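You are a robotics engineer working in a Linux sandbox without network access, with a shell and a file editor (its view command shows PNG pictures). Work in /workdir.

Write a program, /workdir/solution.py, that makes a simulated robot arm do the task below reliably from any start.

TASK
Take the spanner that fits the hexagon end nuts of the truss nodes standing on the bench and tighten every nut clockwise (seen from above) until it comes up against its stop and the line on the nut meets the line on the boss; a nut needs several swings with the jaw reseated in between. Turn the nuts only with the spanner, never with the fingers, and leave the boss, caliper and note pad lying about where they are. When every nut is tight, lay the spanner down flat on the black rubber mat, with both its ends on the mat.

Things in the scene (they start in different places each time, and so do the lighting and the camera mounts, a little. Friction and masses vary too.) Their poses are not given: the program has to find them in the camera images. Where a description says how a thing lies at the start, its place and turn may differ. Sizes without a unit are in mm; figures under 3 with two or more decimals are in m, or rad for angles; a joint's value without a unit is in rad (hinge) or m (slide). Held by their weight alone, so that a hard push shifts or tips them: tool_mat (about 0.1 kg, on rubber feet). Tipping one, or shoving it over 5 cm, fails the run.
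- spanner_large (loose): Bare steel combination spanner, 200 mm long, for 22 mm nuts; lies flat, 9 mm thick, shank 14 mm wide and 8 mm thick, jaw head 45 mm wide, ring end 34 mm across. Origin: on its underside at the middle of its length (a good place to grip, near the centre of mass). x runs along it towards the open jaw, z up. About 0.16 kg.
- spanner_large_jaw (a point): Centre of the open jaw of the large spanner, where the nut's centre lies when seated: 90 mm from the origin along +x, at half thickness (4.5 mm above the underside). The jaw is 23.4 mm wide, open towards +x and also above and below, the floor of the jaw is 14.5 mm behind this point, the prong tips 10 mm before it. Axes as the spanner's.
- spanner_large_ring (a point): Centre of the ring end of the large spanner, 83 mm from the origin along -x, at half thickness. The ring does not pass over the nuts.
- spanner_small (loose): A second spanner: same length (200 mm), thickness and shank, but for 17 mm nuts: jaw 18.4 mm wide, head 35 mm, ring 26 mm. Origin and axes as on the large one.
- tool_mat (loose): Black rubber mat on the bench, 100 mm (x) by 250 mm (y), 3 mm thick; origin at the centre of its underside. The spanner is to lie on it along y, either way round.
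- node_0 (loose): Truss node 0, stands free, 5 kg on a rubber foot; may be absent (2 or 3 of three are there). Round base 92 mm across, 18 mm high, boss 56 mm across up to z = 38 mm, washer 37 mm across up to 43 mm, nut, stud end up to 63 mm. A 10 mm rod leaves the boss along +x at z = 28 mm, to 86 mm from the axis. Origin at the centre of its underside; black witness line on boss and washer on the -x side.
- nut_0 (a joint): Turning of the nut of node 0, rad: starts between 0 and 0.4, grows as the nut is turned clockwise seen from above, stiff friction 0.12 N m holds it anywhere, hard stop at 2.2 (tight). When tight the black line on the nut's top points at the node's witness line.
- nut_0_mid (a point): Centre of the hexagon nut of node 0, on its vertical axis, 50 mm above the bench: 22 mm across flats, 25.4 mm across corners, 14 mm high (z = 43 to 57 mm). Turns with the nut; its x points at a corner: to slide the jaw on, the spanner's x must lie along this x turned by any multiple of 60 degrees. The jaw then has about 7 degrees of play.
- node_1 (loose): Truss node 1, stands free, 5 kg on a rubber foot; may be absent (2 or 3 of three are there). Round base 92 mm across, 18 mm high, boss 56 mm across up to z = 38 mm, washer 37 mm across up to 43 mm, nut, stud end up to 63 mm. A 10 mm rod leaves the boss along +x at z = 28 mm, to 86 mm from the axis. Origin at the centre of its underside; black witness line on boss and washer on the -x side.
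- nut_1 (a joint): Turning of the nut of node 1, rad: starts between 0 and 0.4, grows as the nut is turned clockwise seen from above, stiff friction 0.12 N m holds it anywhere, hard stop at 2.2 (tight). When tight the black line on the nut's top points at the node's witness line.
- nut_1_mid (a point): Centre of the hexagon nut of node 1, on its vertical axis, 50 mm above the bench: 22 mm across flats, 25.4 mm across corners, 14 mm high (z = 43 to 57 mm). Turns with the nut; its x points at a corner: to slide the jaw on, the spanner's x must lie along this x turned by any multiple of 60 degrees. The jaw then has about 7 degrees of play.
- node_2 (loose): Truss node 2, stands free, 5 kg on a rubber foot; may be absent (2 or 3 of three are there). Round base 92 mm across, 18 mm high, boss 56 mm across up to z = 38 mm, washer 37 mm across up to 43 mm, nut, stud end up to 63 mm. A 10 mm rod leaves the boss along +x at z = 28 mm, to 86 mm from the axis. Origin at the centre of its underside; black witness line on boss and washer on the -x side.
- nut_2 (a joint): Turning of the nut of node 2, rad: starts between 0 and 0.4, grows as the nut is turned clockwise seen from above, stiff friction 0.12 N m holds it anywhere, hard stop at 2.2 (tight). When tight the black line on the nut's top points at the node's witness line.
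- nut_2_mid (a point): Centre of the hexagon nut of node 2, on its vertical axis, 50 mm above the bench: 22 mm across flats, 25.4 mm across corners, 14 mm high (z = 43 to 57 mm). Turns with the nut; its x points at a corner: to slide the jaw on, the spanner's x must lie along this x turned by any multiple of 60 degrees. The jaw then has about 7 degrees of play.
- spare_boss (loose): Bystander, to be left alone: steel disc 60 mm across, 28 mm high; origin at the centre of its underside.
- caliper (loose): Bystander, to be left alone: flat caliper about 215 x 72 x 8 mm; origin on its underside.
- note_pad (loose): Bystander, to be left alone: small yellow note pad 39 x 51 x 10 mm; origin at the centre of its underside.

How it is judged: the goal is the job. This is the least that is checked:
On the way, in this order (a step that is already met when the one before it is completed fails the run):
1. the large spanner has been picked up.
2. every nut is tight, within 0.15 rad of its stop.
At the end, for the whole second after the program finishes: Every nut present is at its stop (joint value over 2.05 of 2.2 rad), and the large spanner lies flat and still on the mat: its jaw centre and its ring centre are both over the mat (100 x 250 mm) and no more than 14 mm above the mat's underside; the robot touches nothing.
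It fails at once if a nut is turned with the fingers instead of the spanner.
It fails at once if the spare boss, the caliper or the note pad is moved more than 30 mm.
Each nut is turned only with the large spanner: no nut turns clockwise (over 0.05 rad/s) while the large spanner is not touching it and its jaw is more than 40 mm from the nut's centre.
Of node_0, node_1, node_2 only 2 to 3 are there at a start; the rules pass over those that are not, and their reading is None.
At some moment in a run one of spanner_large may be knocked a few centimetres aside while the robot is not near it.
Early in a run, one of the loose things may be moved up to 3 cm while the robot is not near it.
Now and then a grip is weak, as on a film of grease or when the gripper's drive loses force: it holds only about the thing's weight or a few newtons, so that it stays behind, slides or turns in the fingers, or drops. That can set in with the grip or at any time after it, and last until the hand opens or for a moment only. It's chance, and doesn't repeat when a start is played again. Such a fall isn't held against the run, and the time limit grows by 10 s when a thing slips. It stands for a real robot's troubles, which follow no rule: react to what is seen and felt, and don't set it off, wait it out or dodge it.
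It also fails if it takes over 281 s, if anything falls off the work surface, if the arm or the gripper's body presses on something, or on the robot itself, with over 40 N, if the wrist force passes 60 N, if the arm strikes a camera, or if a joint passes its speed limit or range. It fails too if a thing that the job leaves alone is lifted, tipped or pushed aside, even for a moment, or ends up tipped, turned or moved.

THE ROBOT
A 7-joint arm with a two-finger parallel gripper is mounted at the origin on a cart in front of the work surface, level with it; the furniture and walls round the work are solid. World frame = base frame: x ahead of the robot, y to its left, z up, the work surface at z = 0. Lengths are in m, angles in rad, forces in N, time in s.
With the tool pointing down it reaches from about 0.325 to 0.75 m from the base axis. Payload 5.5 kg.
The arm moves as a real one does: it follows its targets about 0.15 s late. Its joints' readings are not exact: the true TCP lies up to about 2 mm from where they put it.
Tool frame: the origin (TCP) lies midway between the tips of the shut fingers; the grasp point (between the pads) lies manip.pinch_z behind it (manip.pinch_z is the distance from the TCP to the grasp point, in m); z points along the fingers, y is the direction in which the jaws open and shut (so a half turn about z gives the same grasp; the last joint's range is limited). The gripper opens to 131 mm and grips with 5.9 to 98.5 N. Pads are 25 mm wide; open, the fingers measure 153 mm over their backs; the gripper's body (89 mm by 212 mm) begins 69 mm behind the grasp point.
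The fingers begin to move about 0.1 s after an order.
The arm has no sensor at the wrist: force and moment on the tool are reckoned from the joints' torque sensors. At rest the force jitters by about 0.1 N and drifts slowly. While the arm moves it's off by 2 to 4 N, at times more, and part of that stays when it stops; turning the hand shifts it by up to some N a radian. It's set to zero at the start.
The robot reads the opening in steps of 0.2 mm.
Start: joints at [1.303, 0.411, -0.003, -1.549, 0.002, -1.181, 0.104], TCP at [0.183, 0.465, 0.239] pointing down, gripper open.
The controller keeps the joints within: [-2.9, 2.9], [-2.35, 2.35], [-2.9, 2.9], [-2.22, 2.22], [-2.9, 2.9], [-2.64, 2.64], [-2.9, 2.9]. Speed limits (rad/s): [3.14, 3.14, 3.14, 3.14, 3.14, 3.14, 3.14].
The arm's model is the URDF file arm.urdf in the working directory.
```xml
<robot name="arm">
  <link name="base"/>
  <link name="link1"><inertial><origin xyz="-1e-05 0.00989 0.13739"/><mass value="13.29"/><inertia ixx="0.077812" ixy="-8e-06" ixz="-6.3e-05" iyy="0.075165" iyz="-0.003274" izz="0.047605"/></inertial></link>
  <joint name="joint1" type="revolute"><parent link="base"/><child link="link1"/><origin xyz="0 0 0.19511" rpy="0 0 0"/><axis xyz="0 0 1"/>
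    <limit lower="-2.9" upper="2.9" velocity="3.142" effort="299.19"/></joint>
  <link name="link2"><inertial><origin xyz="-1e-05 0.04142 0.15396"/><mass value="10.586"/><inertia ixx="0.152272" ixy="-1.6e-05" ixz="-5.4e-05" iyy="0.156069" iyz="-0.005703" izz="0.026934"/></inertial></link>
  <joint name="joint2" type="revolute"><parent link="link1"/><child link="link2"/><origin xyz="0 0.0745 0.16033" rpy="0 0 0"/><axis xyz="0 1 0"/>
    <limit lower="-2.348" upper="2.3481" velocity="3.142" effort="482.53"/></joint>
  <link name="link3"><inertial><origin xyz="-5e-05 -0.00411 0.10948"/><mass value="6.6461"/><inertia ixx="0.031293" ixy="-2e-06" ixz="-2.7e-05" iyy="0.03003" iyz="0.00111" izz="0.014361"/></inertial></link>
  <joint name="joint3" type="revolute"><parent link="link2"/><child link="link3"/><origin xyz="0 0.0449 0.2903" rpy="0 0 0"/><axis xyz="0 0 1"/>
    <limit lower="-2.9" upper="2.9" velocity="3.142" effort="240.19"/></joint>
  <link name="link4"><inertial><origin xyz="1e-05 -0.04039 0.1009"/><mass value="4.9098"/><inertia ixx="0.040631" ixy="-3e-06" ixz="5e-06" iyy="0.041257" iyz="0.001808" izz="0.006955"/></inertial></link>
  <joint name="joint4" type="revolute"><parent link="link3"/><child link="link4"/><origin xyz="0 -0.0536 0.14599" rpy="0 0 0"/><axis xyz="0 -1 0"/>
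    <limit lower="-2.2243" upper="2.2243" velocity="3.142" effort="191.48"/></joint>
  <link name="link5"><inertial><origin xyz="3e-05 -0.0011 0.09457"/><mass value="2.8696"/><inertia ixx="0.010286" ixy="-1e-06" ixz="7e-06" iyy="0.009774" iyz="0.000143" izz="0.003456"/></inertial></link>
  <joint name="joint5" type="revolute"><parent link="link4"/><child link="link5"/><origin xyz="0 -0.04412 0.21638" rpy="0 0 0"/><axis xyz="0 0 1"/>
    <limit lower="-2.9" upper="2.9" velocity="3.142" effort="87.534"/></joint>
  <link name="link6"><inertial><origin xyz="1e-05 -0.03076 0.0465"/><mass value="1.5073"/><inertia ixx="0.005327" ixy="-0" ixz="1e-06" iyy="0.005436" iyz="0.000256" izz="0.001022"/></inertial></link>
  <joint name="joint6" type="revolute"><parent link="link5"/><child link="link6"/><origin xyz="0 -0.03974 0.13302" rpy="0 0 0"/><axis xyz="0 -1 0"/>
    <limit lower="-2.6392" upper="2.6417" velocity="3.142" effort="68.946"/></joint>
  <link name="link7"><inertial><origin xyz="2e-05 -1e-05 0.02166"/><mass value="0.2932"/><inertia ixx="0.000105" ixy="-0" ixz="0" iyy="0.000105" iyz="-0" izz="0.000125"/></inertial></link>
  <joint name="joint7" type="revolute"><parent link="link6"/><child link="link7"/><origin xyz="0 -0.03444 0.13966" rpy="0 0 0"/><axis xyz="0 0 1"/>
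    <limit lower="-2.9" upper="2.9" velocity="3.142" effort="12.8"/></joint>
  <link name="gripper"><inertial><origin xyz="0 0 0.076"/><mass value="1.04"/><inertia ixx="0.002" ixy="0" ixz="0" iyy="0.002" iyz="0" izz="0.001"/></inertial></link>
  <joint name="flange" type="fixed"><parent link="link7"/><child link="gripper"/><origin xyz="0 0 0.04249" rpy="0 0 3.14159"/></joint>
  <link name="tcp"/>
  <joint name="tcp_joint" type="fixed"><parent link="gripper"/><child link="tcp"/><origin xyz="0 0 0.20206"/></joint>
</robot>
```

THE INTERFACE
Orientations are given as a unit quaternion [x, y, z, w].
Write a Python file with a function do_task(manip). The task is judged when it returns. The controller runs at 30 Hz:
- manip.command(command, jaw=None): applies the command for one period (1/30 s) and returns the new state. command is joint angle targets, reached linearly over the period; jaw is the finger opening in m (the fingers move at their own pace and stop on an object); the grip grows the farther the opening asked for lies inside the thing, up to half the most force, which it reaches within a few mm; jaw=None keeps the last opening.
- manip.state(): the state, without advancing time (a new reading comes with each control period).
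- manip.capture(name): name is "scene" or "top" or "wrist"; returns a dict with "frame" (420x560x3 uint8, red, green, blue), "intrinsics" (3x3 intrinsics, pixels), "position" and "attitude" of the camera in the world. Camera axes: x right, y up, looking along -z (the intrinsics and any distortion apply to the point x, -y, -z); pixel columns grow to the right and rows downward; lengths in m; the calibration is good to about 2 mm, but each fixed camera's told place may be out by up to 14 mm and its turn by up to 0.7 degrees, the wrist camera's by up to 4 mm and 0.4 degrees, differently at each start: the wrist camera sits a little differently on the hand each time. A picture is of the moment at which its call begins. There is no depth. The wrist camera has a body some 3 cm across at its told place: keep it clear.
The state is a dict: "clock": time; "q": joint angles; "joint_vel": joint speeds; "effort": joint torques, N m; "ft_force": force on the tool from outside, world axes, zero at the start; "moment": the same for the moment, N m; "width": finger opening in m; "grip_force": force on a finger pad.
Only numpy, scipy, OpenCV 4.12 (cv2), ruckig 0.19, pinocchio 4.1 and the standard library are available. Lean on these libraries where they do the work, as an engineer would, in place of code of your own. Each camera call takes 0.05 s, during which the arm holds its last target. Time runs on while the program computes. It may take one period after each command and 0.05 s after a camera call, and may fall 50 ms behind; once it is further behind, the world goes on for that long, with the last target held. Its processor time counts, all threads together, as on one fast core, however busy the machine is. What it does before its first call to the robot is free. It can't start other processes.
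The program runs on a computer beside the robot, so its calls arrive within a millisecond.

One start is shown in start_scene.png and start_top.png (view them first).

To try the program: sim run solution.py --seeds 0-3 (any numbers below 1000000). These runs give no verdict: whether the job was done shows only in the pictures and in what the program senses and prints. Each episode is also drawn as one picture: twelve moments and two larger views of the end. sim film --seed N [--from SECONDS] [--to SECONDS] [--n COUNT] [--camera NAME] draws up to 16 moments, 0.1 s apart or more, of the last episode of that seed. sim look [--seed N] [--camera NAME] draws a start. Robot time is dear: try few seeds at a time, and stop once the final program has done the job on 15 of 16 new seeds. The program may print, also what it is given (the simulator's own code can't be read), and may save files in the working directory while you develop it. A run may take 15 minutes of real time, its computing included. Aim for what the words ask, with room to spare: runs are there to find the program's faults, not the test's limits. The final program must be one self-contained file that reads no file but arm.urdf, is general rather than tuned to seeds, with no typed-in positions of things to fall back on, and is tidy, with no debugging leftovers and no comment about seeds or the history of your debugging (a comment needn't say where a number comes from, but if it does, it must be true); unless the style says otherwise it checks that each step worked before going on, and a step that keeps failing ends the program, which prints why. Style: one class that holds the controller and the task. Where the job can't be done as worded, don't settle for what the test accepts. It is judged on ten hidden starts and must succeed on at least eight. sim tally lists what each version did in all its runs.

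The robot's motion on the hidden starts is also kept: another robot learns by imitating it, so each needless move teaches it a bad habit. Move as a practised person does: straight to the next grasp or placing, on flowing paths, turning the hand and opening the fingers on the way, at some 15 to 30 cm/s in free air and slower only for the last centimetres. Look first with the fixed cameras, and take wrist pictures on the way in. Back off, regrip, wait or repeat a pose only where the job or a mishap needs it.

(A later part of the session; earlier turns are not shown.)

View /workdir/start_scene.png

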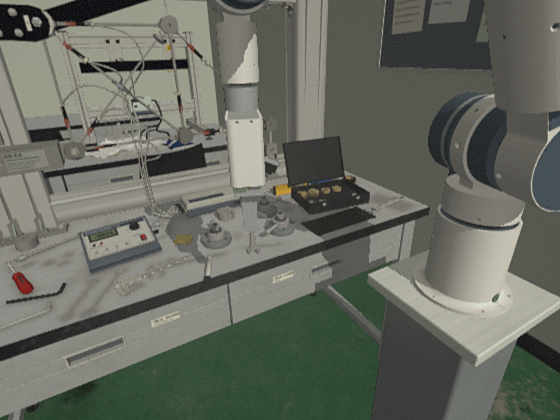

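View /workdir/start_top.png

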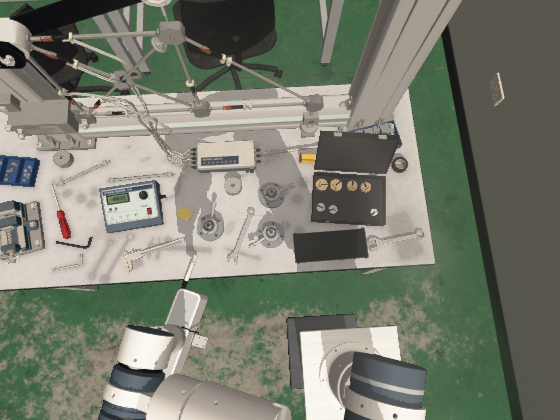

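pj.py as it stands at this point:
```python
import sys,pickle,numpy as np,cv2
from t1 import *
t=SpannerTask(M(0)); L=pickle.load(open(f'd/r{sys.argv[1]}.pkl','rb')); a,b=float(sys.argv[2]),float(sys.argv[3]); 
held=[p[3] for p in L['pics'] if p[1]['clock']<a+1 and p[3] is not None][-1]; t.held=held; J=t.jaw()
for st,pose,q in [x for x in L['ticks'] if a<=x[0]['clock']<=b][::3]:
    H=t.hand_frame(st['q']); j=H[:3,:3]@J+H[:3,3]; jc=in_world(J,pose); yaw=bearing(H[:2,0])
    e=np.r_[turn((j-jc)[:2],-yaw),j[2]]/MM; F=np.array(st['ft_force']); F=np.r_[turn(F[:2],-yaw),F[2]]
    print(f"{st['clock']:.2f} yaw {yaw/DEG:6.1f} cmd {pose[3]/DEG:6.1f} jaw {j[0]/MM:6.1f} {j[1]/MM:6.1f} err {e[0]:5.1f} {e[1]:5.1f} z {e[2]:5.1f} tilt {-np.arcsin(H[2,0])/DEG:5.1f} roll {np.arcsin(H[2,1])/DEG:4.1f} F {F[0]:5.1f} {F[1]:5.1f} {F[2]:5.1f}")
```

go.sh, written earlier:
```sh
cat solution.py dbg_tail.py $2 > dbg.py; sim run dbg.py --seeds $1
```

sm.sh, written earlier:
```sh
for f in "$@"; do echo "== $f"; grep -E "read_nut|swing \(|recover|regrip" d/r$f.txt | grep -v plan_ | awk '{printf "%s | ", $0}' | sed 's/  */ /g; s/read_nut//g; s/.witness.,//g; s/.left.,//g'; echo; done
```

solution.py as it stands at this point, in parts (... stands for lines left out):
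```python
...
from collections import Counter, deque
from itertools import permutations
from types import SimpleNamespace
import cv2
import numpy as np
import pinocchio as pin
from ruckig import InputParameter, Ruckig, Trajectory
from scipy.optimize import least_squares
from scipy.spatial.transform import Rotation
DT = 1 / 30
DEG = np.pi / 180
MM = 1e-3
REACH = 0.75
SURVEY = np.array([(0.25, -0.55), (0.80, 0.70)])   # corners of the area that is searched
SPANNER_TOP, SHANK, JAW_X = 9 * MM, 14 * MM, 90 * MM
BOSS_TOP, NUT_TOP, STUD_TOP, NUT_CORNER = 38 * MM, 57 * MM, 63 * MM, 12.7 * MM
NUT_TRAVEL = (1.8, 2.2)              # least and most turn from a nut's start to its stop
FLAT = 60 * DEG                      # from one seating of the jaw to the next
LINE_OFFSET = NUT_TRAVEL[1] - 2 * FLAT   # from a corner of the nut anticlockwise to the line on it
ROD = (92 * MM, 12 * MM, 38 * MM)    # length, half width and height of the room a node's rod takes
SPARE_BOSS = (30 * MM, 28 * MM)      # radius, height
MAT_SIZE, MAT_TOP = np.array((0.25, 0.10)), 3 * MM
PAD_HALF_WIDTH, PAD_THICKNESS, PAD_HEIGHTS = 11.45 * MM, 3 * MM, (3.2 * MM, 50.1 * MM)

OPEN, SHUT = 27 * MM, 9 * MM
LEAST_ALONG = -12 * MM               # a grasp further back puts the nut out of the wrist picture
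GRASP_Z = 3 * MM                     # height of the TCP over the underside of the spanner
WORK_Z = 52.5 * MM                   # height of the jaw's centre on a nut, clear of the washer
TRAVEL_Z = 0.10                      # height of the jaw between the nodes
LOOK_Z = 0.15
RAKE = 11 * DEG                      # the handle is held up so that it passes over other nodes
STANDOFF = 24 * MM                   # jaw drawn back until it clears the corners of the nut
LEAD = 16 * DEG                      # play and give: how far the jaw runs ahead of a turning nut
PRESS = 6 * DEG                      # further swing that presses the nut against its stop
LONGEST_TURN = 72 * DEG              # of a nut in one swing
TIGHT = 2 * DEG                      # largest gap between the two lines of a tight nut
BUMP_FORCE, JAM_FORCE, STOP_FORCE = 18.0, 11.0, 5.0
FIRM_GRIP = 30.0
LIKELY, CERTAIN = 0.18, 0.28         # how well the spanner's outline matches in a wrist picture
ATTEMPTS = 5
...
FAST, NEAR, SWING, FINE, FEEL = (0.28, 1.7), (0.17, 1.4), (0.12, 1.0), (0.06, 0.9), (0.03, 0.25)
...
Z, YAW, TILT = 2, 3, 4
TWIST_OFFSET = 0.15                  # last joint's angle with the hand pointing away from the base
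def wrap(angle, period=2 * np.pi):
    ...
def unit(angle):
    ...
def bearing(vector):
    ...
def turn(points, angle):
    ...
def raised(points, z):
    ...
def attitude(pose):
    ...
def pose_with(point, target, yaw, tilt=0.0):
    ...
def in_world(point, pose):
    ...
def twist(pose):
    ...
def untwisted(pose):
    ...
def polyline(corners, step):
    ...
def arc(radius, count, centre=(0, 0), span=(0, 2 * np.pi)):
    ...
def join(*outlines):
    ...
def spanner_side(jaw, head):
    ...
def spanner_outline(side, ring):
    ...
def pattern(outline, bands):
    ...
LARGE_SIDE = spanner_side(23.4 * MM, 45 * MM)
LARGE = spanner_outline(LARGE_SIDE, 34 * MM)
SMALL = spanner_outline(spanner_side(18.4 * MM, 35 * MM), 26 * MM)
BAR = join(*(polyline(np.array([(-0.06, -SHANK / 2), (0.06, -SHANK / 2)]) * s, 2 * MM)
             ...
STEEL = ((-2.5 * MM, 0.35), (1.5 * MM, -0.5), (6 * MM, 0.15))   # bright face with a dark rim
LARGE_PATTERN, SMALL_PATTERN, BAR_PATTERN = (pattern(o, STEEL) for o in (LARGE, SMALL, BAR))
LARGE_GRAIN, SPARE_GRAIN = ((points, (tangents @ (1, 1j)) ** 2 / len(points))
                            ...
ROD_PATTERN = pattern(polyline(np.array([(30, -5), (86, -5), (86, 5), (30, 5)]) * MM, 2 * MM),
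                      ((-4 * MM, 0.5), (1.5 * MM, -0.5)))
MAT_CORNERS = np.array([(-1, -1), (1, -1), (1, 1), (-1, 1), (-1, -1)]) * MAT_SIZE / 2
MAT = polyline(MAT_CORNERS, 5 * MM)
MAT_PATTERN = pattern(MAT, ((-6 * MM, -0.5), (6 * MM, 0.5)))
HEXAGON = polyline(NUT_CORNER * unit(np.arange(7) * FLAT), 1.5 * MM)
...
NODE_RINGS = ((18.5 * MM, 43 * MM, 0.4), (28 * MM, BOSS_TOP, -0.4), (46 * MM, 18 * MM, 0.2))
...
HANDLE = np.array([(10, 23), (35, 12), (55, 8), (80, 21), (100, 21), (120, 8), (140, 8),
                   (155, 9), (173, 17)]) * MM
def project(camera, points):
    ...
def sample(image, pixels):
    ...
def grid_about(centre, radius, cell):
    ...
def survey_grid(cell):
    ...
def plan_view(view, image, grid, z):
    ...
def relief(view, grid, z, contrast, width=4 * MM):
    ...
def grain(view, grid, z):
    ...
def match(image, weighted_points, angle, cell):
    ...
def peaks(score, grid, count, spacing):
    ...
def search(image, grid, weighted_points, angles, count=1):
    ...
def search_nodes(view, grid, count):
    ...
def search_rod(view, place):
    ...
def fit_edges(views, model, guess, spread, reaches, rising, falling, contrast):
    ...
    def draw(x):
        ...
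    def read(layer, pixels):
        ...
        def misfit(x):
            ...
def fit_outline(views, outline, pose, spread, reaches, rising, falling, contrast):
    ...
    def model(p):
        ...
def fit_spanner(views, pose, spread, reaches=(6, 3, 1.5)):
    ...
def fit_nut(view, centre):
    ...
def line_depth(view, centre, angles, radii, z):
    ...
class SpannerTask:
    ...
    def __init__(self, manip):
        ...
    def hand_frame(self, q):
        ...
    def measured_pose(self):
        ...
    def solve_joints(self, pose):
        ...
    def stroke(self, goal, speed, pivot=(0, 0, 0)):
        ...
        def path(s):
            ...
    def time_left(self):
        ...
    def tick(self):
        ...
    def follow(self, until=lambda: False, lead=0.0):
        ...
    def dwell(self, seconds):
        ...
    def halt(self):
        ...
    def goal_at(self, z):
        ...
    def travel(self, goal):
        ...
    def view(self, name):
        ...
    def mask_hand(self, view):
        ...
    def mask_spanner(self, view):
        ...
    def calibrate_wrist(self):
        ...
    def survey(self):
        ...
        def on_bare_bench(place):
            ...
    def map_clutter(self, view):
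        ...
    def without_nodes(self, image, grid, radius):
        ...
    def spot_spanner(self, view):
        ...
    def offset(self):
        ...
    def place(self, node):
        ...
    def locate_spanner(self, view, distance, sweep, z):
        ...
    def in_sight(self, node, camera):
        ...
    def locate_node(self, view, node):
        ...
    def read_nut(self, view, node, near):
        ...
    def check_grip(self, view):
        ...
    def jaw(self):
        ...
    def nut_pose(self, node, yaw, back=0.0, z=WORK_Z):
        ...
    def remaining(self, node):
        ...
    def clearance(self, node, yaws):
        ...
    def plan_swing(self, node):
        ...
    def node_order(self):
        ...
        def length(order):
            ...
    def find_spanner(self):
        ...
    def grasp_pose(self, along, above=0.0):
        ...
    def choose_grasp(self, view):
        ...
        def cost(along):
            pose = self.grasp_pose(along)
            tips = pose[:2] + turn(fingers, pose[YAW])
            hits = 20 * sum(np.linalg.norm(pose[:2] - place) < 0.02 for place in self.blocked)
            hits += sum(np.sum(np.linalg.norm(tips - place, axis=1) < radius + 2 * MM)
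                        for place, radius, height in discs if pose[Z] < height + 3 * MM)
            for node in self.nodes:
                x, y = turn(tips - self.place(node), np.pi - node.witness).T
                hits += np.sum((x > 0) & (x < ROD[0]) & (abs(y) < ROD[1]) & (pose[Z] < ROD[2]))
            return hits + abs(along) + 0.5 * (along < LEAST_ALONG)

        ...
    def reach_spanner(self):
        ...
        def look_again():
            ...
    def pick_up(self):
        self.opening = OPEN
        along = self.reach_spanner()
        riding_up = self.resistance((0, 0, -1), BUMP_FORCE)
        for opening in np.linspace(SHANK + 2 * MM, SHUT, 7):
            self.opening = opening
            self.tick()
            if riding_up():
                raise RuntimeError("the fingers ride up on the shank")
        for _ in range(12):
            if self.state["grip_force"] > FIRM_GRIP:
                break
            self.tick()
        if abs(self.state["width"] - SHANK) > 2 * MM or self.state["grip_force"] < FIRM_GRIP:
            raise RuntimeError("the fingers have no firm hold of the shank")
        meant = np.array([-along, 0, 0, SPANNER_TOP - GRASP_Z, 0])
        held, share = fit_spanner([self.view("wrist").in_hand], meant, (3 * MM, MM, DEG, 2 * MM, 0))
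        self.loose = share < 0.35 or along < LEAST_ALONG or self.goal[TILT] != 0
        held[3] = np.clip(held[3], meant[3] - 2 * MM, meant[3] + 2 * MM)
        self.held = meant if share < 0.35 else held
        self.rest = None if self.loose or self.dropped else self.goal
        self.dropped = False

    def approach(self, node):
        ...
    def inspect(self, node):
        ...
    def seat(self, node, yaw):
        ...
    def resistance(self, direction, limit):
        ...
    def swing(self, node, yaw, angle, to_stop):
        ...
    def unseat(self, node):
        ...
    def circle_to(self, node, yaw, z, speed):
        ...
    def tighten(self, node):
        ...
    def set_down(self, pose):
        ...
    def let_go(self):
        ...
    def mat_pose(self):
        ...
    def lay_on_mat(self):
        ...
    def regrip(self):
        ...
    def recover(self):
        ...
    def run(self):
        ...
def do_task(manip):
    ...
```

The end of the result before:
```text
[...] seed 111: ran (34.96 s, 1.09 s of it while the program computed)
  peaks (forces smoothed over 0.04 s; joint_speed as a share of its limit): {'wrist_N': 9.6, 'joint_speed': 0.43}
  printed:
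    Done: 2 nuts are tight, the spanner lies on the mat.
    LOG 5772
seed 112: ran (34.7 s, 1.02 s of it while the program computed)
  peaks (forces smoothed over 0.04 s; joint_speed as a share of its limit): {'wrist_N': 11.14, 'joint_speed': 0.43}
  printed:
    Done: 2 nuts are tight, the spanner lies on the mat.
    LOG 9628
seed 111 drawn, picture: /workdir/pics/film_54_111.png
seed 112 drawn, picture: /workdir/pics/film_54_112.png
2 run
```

```bash
cd /workdir && sh sm.sh 5772 9628; sed -n '/26.61/,$p' d/r4138.txt | grep -v pic; python pj.py 4138 31.3 35.3; sim film --seed 107 --camera wrist --from 32 --to 35.4 --n 16; python -c "
import cv2,numpy as np,glob,os
im=cv2.imread(max(glob.glob('pics/part_*_107.png'),key=os.path.getmtime))
t=[cv2.resize(im[r*225+50:r*225+125,c*300+100:c*300+175],None,fx=4,fy=4,interpolation=cv2.INTER_CUBIC) for r in range(4) for c in range(4)]
cv2.imwrite('m2.png',np.vstack([np.hstack(t[i:i+4]) for i in range(0,16,4)]))"
```

View /workdir/m2.png

```text
== 5772
 9.18  (0,  116.5,  88.8, True) | 9.91  (0,  116.0,  88.9, True) | 12.32 swing (False, 'lead', 15.7) | 14.19  (0,  58.2,  88.7, True) | 17.44 swing (True, 'lead', 22.1) | 18.24  (0,  0.1,  88.8, True) | 19.51  (1,  123.6,  174.0, True) | 20.41  (1,  123.5,  174.0, True) | 22.79 swing (False, 'lead', 16.3) | 24.66  (1,  63.8,  174.0, True) | 27.88 swing (True, 'lead', 22.3) | 28.68  (1,  0.0,  174.0, True) | 
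== 9628
 6.67  False | 7.02  False | 8.10  (1,  103.8,  158.0, True) | 9.50  (1,  104.2,  157.9, True) | 11.72 swing (False, 'lead', 16.2) | 13.58  (1,  53.4,  158.4, True) | 16.60 swing (True, 'lead', 21.9) | 17.40  (1,  0.0,  158.4, True) | 19.03  False | 19.85  (0,  103.3,  -114.0, True) | 21.18  (0,  103.2,  -114.0, True) | 23.57 swing (False, 'lead', 16.1) | 25.43  (0,  43.1,  -114.0, True) | 28.28 swing (True, 'lead', 22.0) | 29.08  (0,  0.6,  -114.0, True) | 
 26.61     fit_nut (array([591.6 , 257.38]), 27.6, 0.98)
 26.61    read_nut (1, 'left', 87.1, 'witness', 6.5, True)
 26.69     fit_spanner (array([-35.05,  -0.05,   0.07,   7.72,   1.96]), 0.66)
 26.69    plan_swing (array([27.58, 40.  ]), False, 'room', 47)
 27.39 seat
 29.32    swing (False, 'lead', 16.1)
 29.32 unseat
 29.93    plan_swing (array([47.58, 47.14]), True, 'room', 26)
 31.19     fit_nut (array([591.63, 257.4 ]), -3.6, 0.98)
 31.19    read_nut (1, 'left', 55.9, 'witness', 6.6, True)
 31.27     fit_spanner (array([-34.96,  -0.16,   0.19,   7.72,   2.69]), 0.68)
 31.27 seat
 34.81    swing (True, 'lead', 22.1)
 34.81 unseat
 35.61     fit_nut (array([591.91, 257.49]), -3.5, 0.98)
 35.61    read_nut (1, 'left', 56.0, 'witness', 6.6, True)
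 35.69     fit_spanner (array([-34.93,  -0.14,   0.12,   7.72,   2.79]), 0.65)
 35.69    plan_swing (array([-3.51, 55.97]), True, 'room', 12)
 36.23     fit_nut (array([591.9 , 257.51]), -3.4, 1.0)
 36.23    read_nut (1, 'left', 56.1, 'witness', 6.6, True)
 36.31     fit_spanner (array([-34.91,  -0.25,   0.19,   7.72,   2.84]), 0.65)
 36.31 seat
 39.31    swing (True, 'lead', 22.2)
 39.31 unseat
 40.11     fit_nut (array([592.24, 257.27]), 0.3, 0.98)
 40.11    read_nut (1, 'left', 0.0, 'witness', 6.3, True)
 40.19     fit_spanner (array([-34.84,   0.07,  -0.02,   7.72,   2.95]), 0.65)
 40.19 lay_on_mat
 42.21 set_down
 44.89     fit_spanner (array([430.9 ,  31.24, -90.38,  17.48,   0.  ]), 0.91)
 44.89    locate_spanner 0.64
31.31 yaw   46.0 cmd   47.5 jaw  574.1  242.5 err   1.1   2.9 z  53.1 tilt  10.9 roll  0.0 F   2.6   1.0  -0.3
31.41 yaw   47.1 cmd   48.0 jaw  574.6  241.9 err   1.0   2.3 z  53.1 tilt  10.9 roll  0.0 F   2.8   1.6  -0.5
31.51 yaw   47.8 cmd   49.7 jaw  575.2  240.7 err   0.5   1.8 z  53.2 tilt  10.9 roll -0.0 F   2.5   1.5  -0.6
31.61 yaw   49.2 cmd   52.4 jaw  576.0  239.7 err   0.3   1.6 z  53.3 tilt  10.9 roll -0.0 F   2.2   1.5  -0.1
31.71 yaw   51.4 cmd   54.9 jaw  577.0  238.7 err   0.2   1.3 z  53.5 tilt  10.9 roll -0.0 F   1.4   1.1  -0.7
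31.81 yaw   53.7 cmd   56.1 jaw  577.9  238.0 err   0.3   0.7 z  53.6 tilt  10.9 roll -0.1 F   1.0   1.0  -1.5
31.91 yaw   55.3 cmd   56.3 jaw  578.5  237.5 err  -0.3  -0.1 z  53.6 tilt  10.9 roll -0.1 F   1.5   1.8  -1.1
32.01 yaw   55.9 cmd   56.3 jaw  578.7  237.3 err  -3.6  -0.4 z  53.8 tilt  10.9 roll -0.1 F   1.5   1.2  -0.6
32.11 yaw   56.0 cmd   56.3 jaw  579.9  238.0 err  -8.0  -1.0 z  54.2 tilt  10.9 roll -0.1 F   0.5   1.1  -0.9
32.21 yaw   56.0 cmd   56.3 jaw  584.3  240.3 err  -9.7  -3.4 z  54.7 tilt  10.9 roll -0.2 F  -0.6  -0.0  -0.5
32.31 yaw   56.3 cmd   56.3 jaw  585.8  244.6 err -10.8  -2.2 z  53.3 tilt  11.1 roll -0.0 F  -4.5   1.4   1.8
32.41 yaw   56.4 cmd   56.3 jaw  588.9  250.8 err  -6.7  -1.4 z  52.3 tilt  11.1 roll -0.1 F  -2.2   2.2   0.3
32.51 yaw   56.4 cmd   56.1 jaw  591.4  255.0 err  -2.1  -1.1 z  52.3 tilt  11.0 roll -0.1 F  -0.9   0.2   0.5
32.61 yaw   56.1 cmd   54.7 jaw  592.2  256.4 err  -0.4  -1.0 z  52.4 tilt  11.0 roll -0.1 F  -0.2  -0.8   0.2
32.71 yaw   55.0 cmd   51.3 jaw  592.2  256.7 err  -0.2  -0.8 z  52.8 tilt  11.0 roll -0.1 F   0.0  -1.6   0.5
32.81 yaw   52.4 cmd   46.2 jaw  591.9  257.6 err   0.4  -0.1 z  52.9 tilt  11.0 roll -0.1 F   0.8  -2.3  -0.4
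32.91 yaw   48.2 cmd   40.5 jaw  592.2  258.4 err   1.2   0.2 z  53.1 tilt  10.9 roll -0.2 F   1.9  -4.5  -2.3
33.01 yaw   43.0 cmd   34.8 jaw  592.6  258.8 err   1.7   0.4 z  53.3 tilt  10.9 roll -0.3 F   2.1  -6.4  -2.2
33.11 yaw   37.4 cmd   29.1 jaw  592.9  258.7 err   1.9   0.3 z  53.4 tilt  10.8 roll -0.3 F   2.7  -5.8  -2.2
33.21 yaw   31.8 cmd   23.3 jaw  593.1  258.6 err   1.9   0.3 z  53.4 tilt  10.8 roll -0.3 F   3.1  -6.2  -2.1
33.31 yaw   26.0 cmd   17.6 jaw  592.9  258.3 err   1.6   0.3 z  53.4 tilt  10.8 roll -0.3 F   2.3  -6.3  -0.4
33.41 yaw   20.3 cmd   11.9 jaw  592.7  258.1 err   1.3   0.3 z  53.3 tilt  10.8 roll -0.2 F   2.4  -5.5  -0.9
33.51 yaw   14.6 cmd    6.2 jaw  592.4  257.9 err   1.0   0.4 z  53.0 tilt  10.8 roll -0.2 F   2.1  -4.8  -0.7
33.61 yaw    8.9 cmd    0.5 jaw  591.5  257.7 err  -0.0   0.3 z  52.4 tilt  11.0 roll -0.2 F   3.0  -3.8  -0.1
33.71 yaw    3.2 cmd   -4.6 jaw  589.2  257.5 err  -2.3   0.3 z  51.3 tilt  11.2 roll -0.3 F   1.5  -2.2  -0.9
33.81 yaw   -2.0 cmd   -8.1 jaw  588.5  258.0 err  -3.0   0.5 z  50.2 tilt  11.3 roll -0.3 F   0.5  -0.7  -0.6
33.91 yaw   -6.0 cmd  -10.2 jaw  588.1  258.1 err  -3.5   0.3 z  49.4 tilt  11.4 roll -0.3 F  -0.8  -0.5  -0.5
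34.01 yaw   -8.8 cmd  -11.8 jaw  588.2  258.0 err  -3.5   0.1 z  48.9 tilt  11.4 roll -0.4 F  -1.2  -0.8  -0.2
34.11 yaw  -10.7 cmd  -13.3 jaw  588.1  258.0 err  -3.5  -0.0 z  48.5 tilt  11.4 roll -0.4 F  -0.7  -1.2   0.1
34.21 yaw  -12.4 cmd  -14.7 jaw  588.9  258.0 err  -2.8   0.0 z  49.0 tilt  11.3 roll -0.3 F  -1.7  -1.7  -1.2
34.31 yaw  -14.0 cmd  -16.1 jaw  590.3  257.8 err  -1.3   0.1 z  50.8 tilt  11.2 roll -0.2 F  -3.2  -1.6  -2.0
34.41 yaw  -15.5 cmd  -17.5 jaw  591.3  257.7 err  -0.4   0.2 z  51.9 tilt  11.1 roll -0.1 F  -3.9  -2.2  -3.4
34.51 yaw  -16.9 cmd  -19.0 jaw  591.7  257.5 err   0.1   0.1 z  52.4 tilt  11.0 roll -0.0 F  -3.9  -1.9  -4.1
34.61 yaw  -18.3 cmd  -20.4 jaw  591.8  257.4 err   0.3   0.1 z  52.4 tilt  11.0 roll -0.0 F  -3.3  -1.8  -4.3
34.71 yaw  -19.8 cmd  -21.4 jaw  592.0  257.3 err   0.4   0.0 z  52.6 tilt  11.0 roll -0.0 F  -2.2  -2.0  -3.7
34.81 yaw  -20.9 cmd  -21.6 jaw  592.0  257.3 err   0.5   0.1 z  52.6 tilt  11.0 roll  0.0 F  -1.4  -2.1  -3.5
34.91 yaw  -21.4 cmd  -21.4 jaw  592.0  257.3 err   0.5   0.0 z  52.7 tilt  11.0 roll  0.0 F  -1.0  -1.9  -3.1
35.01 yaw  -21.5 cmd  -20.1 jaw  592.0  257.3 err   0.4   0.0 z  52.6 tilt  11.0 roll  0.0 F  -0.7  -1.9  -3.0
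35.11 yaw  -20.7 cmd  -17.7 jaw  592.1  257.6 err   0.6   0.4 z  52.6 tilt  11.0 roll  0.1 F  -0.8  -2.9  -3.0
35.21 yaw  -18.9 cmd  -15.3 jaw  592.0  257.8 err   2.6   0.8 z  52.8 tilt  11.0 roll  0.2 F  -0.5  -1.7  -3.9
picture: /workdir/pics/part_3_107.png
```

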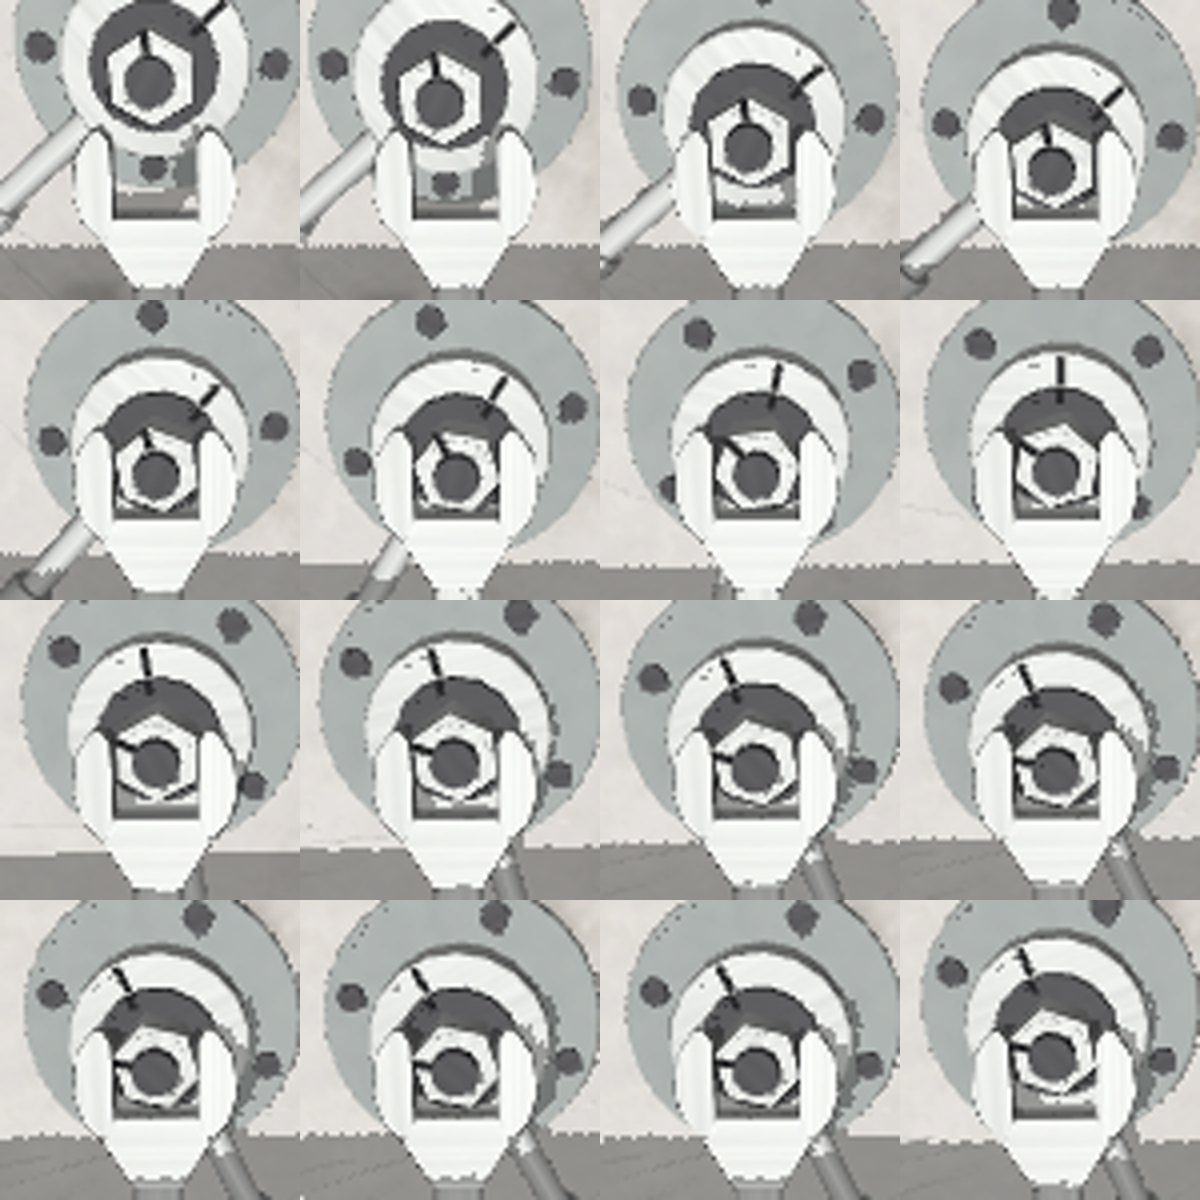

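```bash
cd /workdir && cp d/r4138.pkl old/q4138.pkl && cat > x5.py <<'E'
_pu=SpannerTask.pick_up
def _p(self):
    _pu(self)
    if self.held[0]<-0.02: self.loose=True; self.rest=None
SpannerTask.pick_up=_p
E
sh go.sh 107 x5.py; sh sm.sh 4138; grep -E "plan_swing|fit_spanner" d/r4138.txt
python - <<'E'
import glob,re
for f in sorted(glob.glob('/workdir/old/r*.txt')+glob.glob('/workdir/d/r*.txt')):
    out=[];left=None;plan=None;pend=None
    for l in open(f):
        m=re.search(r"plan_swing \(array\(\[\s*([-\d.]+)\s*,\s*([-\d.]+)",l)
        if m: plan=float(m[2])
        m=re.search(r"read_nut \((\d), 'left', ([-\d.]+)",l)
        if m:
            if pend and pend[0]==m[1]: out.append(round(float(m[2])-pend[1],1))
            pend=None; left=(m[1],float(m[2]))
        if ' swing (False' in l and plan: pend=(left[0],left[1]-plan)
    print(f[9:],out)
E
```

```text
seed 107: ran (39.06 s, 0.86 s of it while the program computed)
  peaks (forces smoothed over 0.04 s; joint_speed as a share of its limit): {'wrist_N': 8.87, 'joint_speed': 0.43}
  printed:
    Done: 2 nuts are tight, the spanner lies on the mat.
    LOG 4138
seed 107 drawn, picture: /workdir/pics/film_55_107.png
1 run
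== 4138
 2.94  (0,  114.6,  -96.9, True) | 2.98  (1,  112.2,  6.1, True) | 4.99 regrip | 13.91  (0,  114.2,  -96.8, True) | 14.57  (0,  113.6,  -96.5, True) | 16.96 swing (False, 'lead', 15.9) | 18.82  (0,  56.0,  -97.7, True) | 22.01 swing (True, 'lead', 21.9) | 22.81  (0,  0.0,  -96.8, True) | 24.64  (1,  112.4,  6.6, True) | 25.31  (1,  112.6,  6.7, True) | 27.69 swing (False, 'lead', 15.9) | 29.56  (1,  53.6,  6.5, True) | 32.64 swing (True, 'lead', 21.9) | 33.44  (1,  0.0,  6.4, True) | 
  2.91     fit_spanner (array([492.97, 226.68, 135.28,   9.41,   0.  ]), 0.86)
  4.11     fit_spanner (array([492.78, 226.56, 134.8 ,  10.08,   0.  ]), 0.74)
  4.99     fit_spanner (array([-35.21,   0.22,  -0.05,   7.74,   0.  ]), 0.65)
  9.99     fit_spanner (array([428.28,  34.97,  87.93,  16.98,   0.  ]), 0.98)
 10.86     fit_spanner (array([428.48,  34.62,  88.09,  16.89,   0.  ]), 0.95)
 11.74     fit_spanner (array([-0.03, -0.21,  0.09, 10.08,  0.  ]), 0.69)
 11.74    plan_swing (array([71.68, 60.  ]), False, 'room', 117)
 13.79     fit_spanner (array([-0.37,  0.32, -0.18,  8.  ,  0.15]), 0.67)
 13.91    plan_swing (array([71.35, 60.  ]), False, 'room', 117)
 14.66     fit_spanner (array([-0.39,  0.3 , -0.17,  8.  ,  0.13]), 0.68)
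 17.56    plan_swing (array([70.97, 53.56]), True, 'room', 118)
 18.91     fit_spanner (array([-0.36,  0.22, -0.11,  8.  ,  0.07]), 0.68)
 22.89     fit_spanner (array([-0.36,  0.11, -0.13,  8.  ,  0.07]), 0.71)
 22.89    plan_swing (array([52.28, 60.  ]), False, 'room', 12)
 24.52     fit_spanner (array([-0.38,  0.14, -0.08,  8.  ,  0.  ]), 0.65)
 24.64    plan_swing (array([52.95, 60.  ]), False, 'room', 10)
 25.39     fit_spanner (array([-0.39,  0.19, -0.09,  8.  ,  0.02]), 0.68)
 28.29    plan_swing (array([53.23, 52.56]), True, 'room', 10)
 29.64     fit_spanner (array([-0.35,  0.21, -0.11,  8.  ,  0.01]), 0.68)
 33.52     fit_spanner (array([-0.35,  0.1 , -0.13,  8.  ,  0.06]), 0.71)
 37.76     fit_spanner (array([430.88,  31.27, -90.5 ,  17.35,   0.  ]), 0.98)
d/r3442.txt [2.7, 3.6]
d/r4138.txt [2.4, 1.0]
d/r5078.txt [1.5, 1.0]
d/r5772.txt [2.2, 0.3]
d/r8062.txt [2.0, 1.0]
d/r9628.txt [-0.8, -0.1]
old/r1039.txt [0.6, 1.4, 0.7]
old/r2219.txt [1.2, 1.1]
old/r3442.txt [1.1, -0.1, 0.2]
old/r3890.txt [0.7, 1.2]
old/r4138.txt []
old/r4610.txt [2.3, 1.7, 1.2]
old/r5078.txt [0.1, 1.0, 2.1]
old/r540.txt [-1.2, 0.9, 0.9]
old/r5715.txt [3.4, 3.9]
old/r5796.txt [-0.7, -0.3]
old/r6425.txt [1.0, 1.1, -0.3]
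old/r7084.txt [-1.1, -1.1, -0.4]
old/r762.txt [1.4, 1.7]
old/r8365.txt [-0.3, -0.2, -0.2, -0.3]
```

```bash
cd /workdir && python - <<'E'
s=open('solution.py').read()
def r(a,b):
    global s
    assert s.count(a)==1,a
    s=s.replace(a,b)
r("LEAST_ALONG = -12 * MM               # a grasp further back puts the nut out of the wrist picture","OFF_CENTRE = 12 * MM                 # a grasp further from the middle will not do for the nuts")
r("0.5 * (along < LEAST_ALONG)","0.5 * (abs(along) > OFF_CENTRE)")
r("share < 0.35 or along < LEAST_ALONG or","share < 0.35 or abs(along) > OFF_CENTRE or")
r("return hits + abs(along) + 0.5 * (abs(along) > OFF_CENTRE)","return hits + abs(along)")
open('solution.py','w').write(s)
E
awk 'length>100{print FNR": "length}' solution.py; grep -n "LEAST_ALONG\|OFF_CENTRE" solution.py; sim run solution.py --seeds 200-203
```

```text
35:OFF_CENTRE = 12 * MM                 # a grasp further from the middle will not do for the nuts
903:        self.loose = share < 0.35 or abs(along) > OFF_CENTRE or self.goal[TILT] != 0
seed 200: ran (42.31 s, 1.06 s of it while the program computed)
  peaks (forces smoothed over 0.04 s; joint_speed as a share of its limit): {'wrist_N': 11.47, 'joint_speed': 0.53}
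  printed:
    Done: 3 nuts are tight, the spanner lies on the mat.
seed 201: ran (33.57 s, 1.02 s of it while the program computed)
  peaks (forces smoothed over 0.04 s; joint_speed as a share of its limit): {'wrist_N': 8.22, 'joint_speed': 0.53}
  printed:
    Done: 2 nuts are tight, the spanner lies on the mat.
seed 202: ran (41.48 s, 1.02 s of it while the program computed)
  peaks (forces smoothed over 0.04 s; joint_speed as a share of its limit): {'wrist_N': 8.9, 'joint_speed': 0.46}
  printed:
    Done: 3 nuts are tight, the spanner lies on the mat.
seed 203: ran (31.34 s, 1.02 s of it while the program computed)
  peaks (forces smoothed over 0.04 s; joint_speed as a share of its limit): {'wrist_N': 9.3, 'joint_speed': 0.44}
  printed:
    Done: 2 nuts are tight, the spanner lies on the mat.
seed 200 drawn, picture: /workdir/pics/film_59_200.png
seed 201 drawn, picture: /workdir/pics/film_59_201.png
seed 202 drawn, picture: /workdir/pics/film_59_202.png
seed 203 drawn, picture: /workdir/pics/film_59_203.png
4 run
```

View /workdir/pics/film_59_200.png

```bash
cd /workdir && sim run solution.py --seeds 204-209
```

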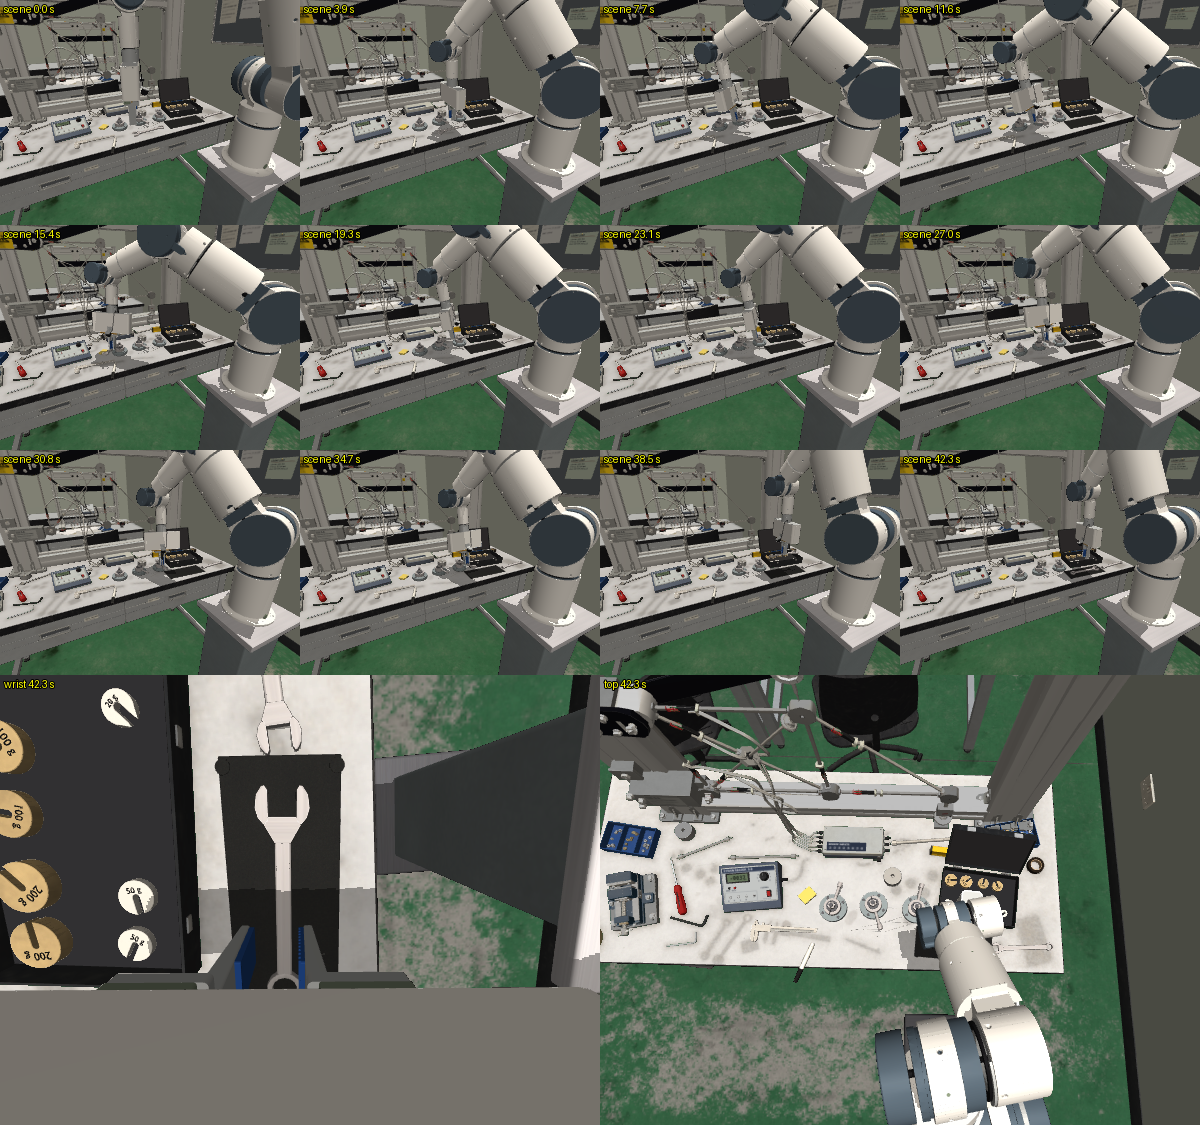

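```text
seed 204: ran (44.82 s, 1.1 s of it while the program computed)
  peaks (forces smoothed over 0.04 s; joint_speed as a share of its limit): {'wrist_N': 11.28, 'joint_speed': 0.49}
  printed:
    Done: 3 nuts are tight, the spanner lies on the mat.
seed 205: ran (44.59 s, 1.02 s of it while the program computed)
  peaks (forces smoothed over 0.04 s; joint_speed as a share of its limit): {'wrist_N': 9.68, 'joint_speed': 0.51}
  printed:
    Done: 3 nuts are tight, the spanner lies on the mat.
seed 206: ran (32.02 s, 1.07 s of it while the program computed)
  peaks (forces smoothed over 0.04 s; joint_speed as a share of its limit): {'wrist_N': 8.83, 'joint_speed': 0.67}
  printed:
    Done: 2 nuts are tight, the spanner lies on the mat.
seed 207: ran (34.79 s, 1.04 s of it while the program computed)
  peaks (forces smoothed over 0.04 s; joint_speed as a share of its limit): {'wrist_N': 9.17, 'joint_speed': 0.59}
  printed:
    Done: 2 nuts are tight, the spanner lies on the mat.
seed 208: ran (30.97 s, 1.05 s of it while the program computed)
  peaks (forces smoothed over 0.04 s; joint_speed as a share of its limit): {'wrist_N': 11.73, 'joint_speed': 0.52}
  printed:
    Done: 2 nuts are tight, the spanner lies on the mat.
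seed 209: ran (51.03 s, 1.11 s of it while the program computed)
  peaks (forces smoothed over 0.04 s; joint_speed as a share of its limit): {'wrist_N': 11.41, 'joint_speed': 0.65}
  printed:
    Done: 3 nuts are tight, the spanner lies on the mat.
seed 204 drawn, picture: /workdir/pics/film_65_204.png
seed 205 drawn, picture: /workdir/pics/film_65_205.png
seed 206 drawn, picture: /workdir/pics/film_65_206.png
seed 207 drawn, picture: /workdir/pics/film_65_207.png
seed 208 drawn, picture: /workdir/pics/film_65_208.png
seed 209 drawn, picture: /workdir/pics/film_65_209.png
6 run
```

```bash
cd /workdir && sim run solution.py --seeds 210-215; sim tally | tail -8
```

```text
seed 210: ran (34.71 s, 1.04 s of it while the program computed)
  peaks (forces smoothed over 0.04 s; joint_speed as a share of its limit): {'wrist_N': 11.53, 'joint_speed': 0.61}
  printed:
    Done: 2 nuts are tight, the spanner lies on the mat.
seed 211: ran (44.3 s, 0.93 s of it while the program computed)
  peaks (forces smoothed over 0.04 s; joint_speed as a share of its limit): {'wrist_N': 11.47, 'joint_speed': 0.52}
  printed:
    Done: 3 nuts are tight, the spanner lies on the mat.
seed 212: ran (46.9 s, 1.63 s of it while the program computed)
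  peaks (forces smoothed over 0.04 s; joint_speed as a share of its limit): {'wrist_N': 10.79, 'joint_speed': 0.58}
  printed:
    Done: 3 nuts are tight, the spanner lies on the mat.
seed 213: ran (37.83 s, 1.02 s of it while the program computed)
  peaks (forces smoothed over 0.04 s; joint_speed as a share of its limit): {'wrist_N': 9.48, 'joint_speed': 0.65}
  printed:
    At 5.0 s: the grip has gone weak.
    At 5.1 s: the spanner slipped out of the fingers.
    Done: 2 nuts are tight, the spanner lies on the mat.
seed 214: ran (150.15 s, 1.02 s of it while the program computed)
  peaks (forces smoothed over 0.04 s; joint_speed as a share of its limit): {'wrist_N': 7.87, 'joint_speed': 0.5}
  printed:
    At 33.2 s: the nut does not come tight.
    At 62.2 s: the nut does not come tight.
    At 91.1 s: the nut does not come tight.
    At 120.0 s: the nut does not come tight.
    At 148.8 s: the nut does not come tight.
    Giving up after 5 times: the nut does not come tight.
seed 215: ran (33.57 s, 1.09 s of it while the program computed)
  peaks (forces smoothed over 0.04 s; joint_speed as a share of its limit): {'wrist_N': 9.78, 'joint_speed': 0.59}
  printed:
    Done: 2 nuts are tight, the spanner lies on the mat.
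seed 210 drawn, picture: /workdir/pics/film_71_210.png
seed 211 drawn, picture: /workdir/pics/film_71_211.png
seed 212 drawn, picture: /workdir/pics/film_71_212.png
seed 213 drawn, picture: /workdir/pics/film_71_213.png
seed 214 drawn, picture: /workdir/pics/film_71_214.png
seed 215 drawn, picture: /workdir/pics/film_71_215.png
6 run
version 13, dbg.py: 4 runs, on seeds 106-109; peak wrist force 60 N, highest fall 1 mm, largest shift of a thing to be left alone 0 mm
version 14, dbg.py: 1 runs, on seeds 107; peak wrist force 12 N, highest fall 0 mm, largest shift of a thing to be left alone 0 mm
version 15, dbg.py: 3 runs, on seeds 108-110; peak wrist force 10 N, highest fall 90 mm, largest shift of a thing to be left alone 0 mm
version 16, dbg.py: 1 runs, on seeds 107; peak wrist force 10 N, highest fall 0 mm, largest shift of a thing to be left alone 0 mm
version 17, dbg.py: 1 runs, on seeds 107; peak wrist force 13 N, highest fall 0 mm, largest shift of a thing to be left alone 0 mm
version 18, dbg.py: 2 runs, on seeds 111-112; peak wrist force 11 N, highest fall 0 mm, largest shift of a thing to be left alone 0 mm
version 19, dbg.py: 1 runs, on seeds 107; peak wrist force 9 N, highest fall 0 mm, largest shift of a thing to be left alone 0 mm
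version 20, solution.py as it stands: 16 runs, on seeds 200-215; peak wrist force 12 N, highest fall 0 mm, largest shift of a thing to be left alone 0 mm
```

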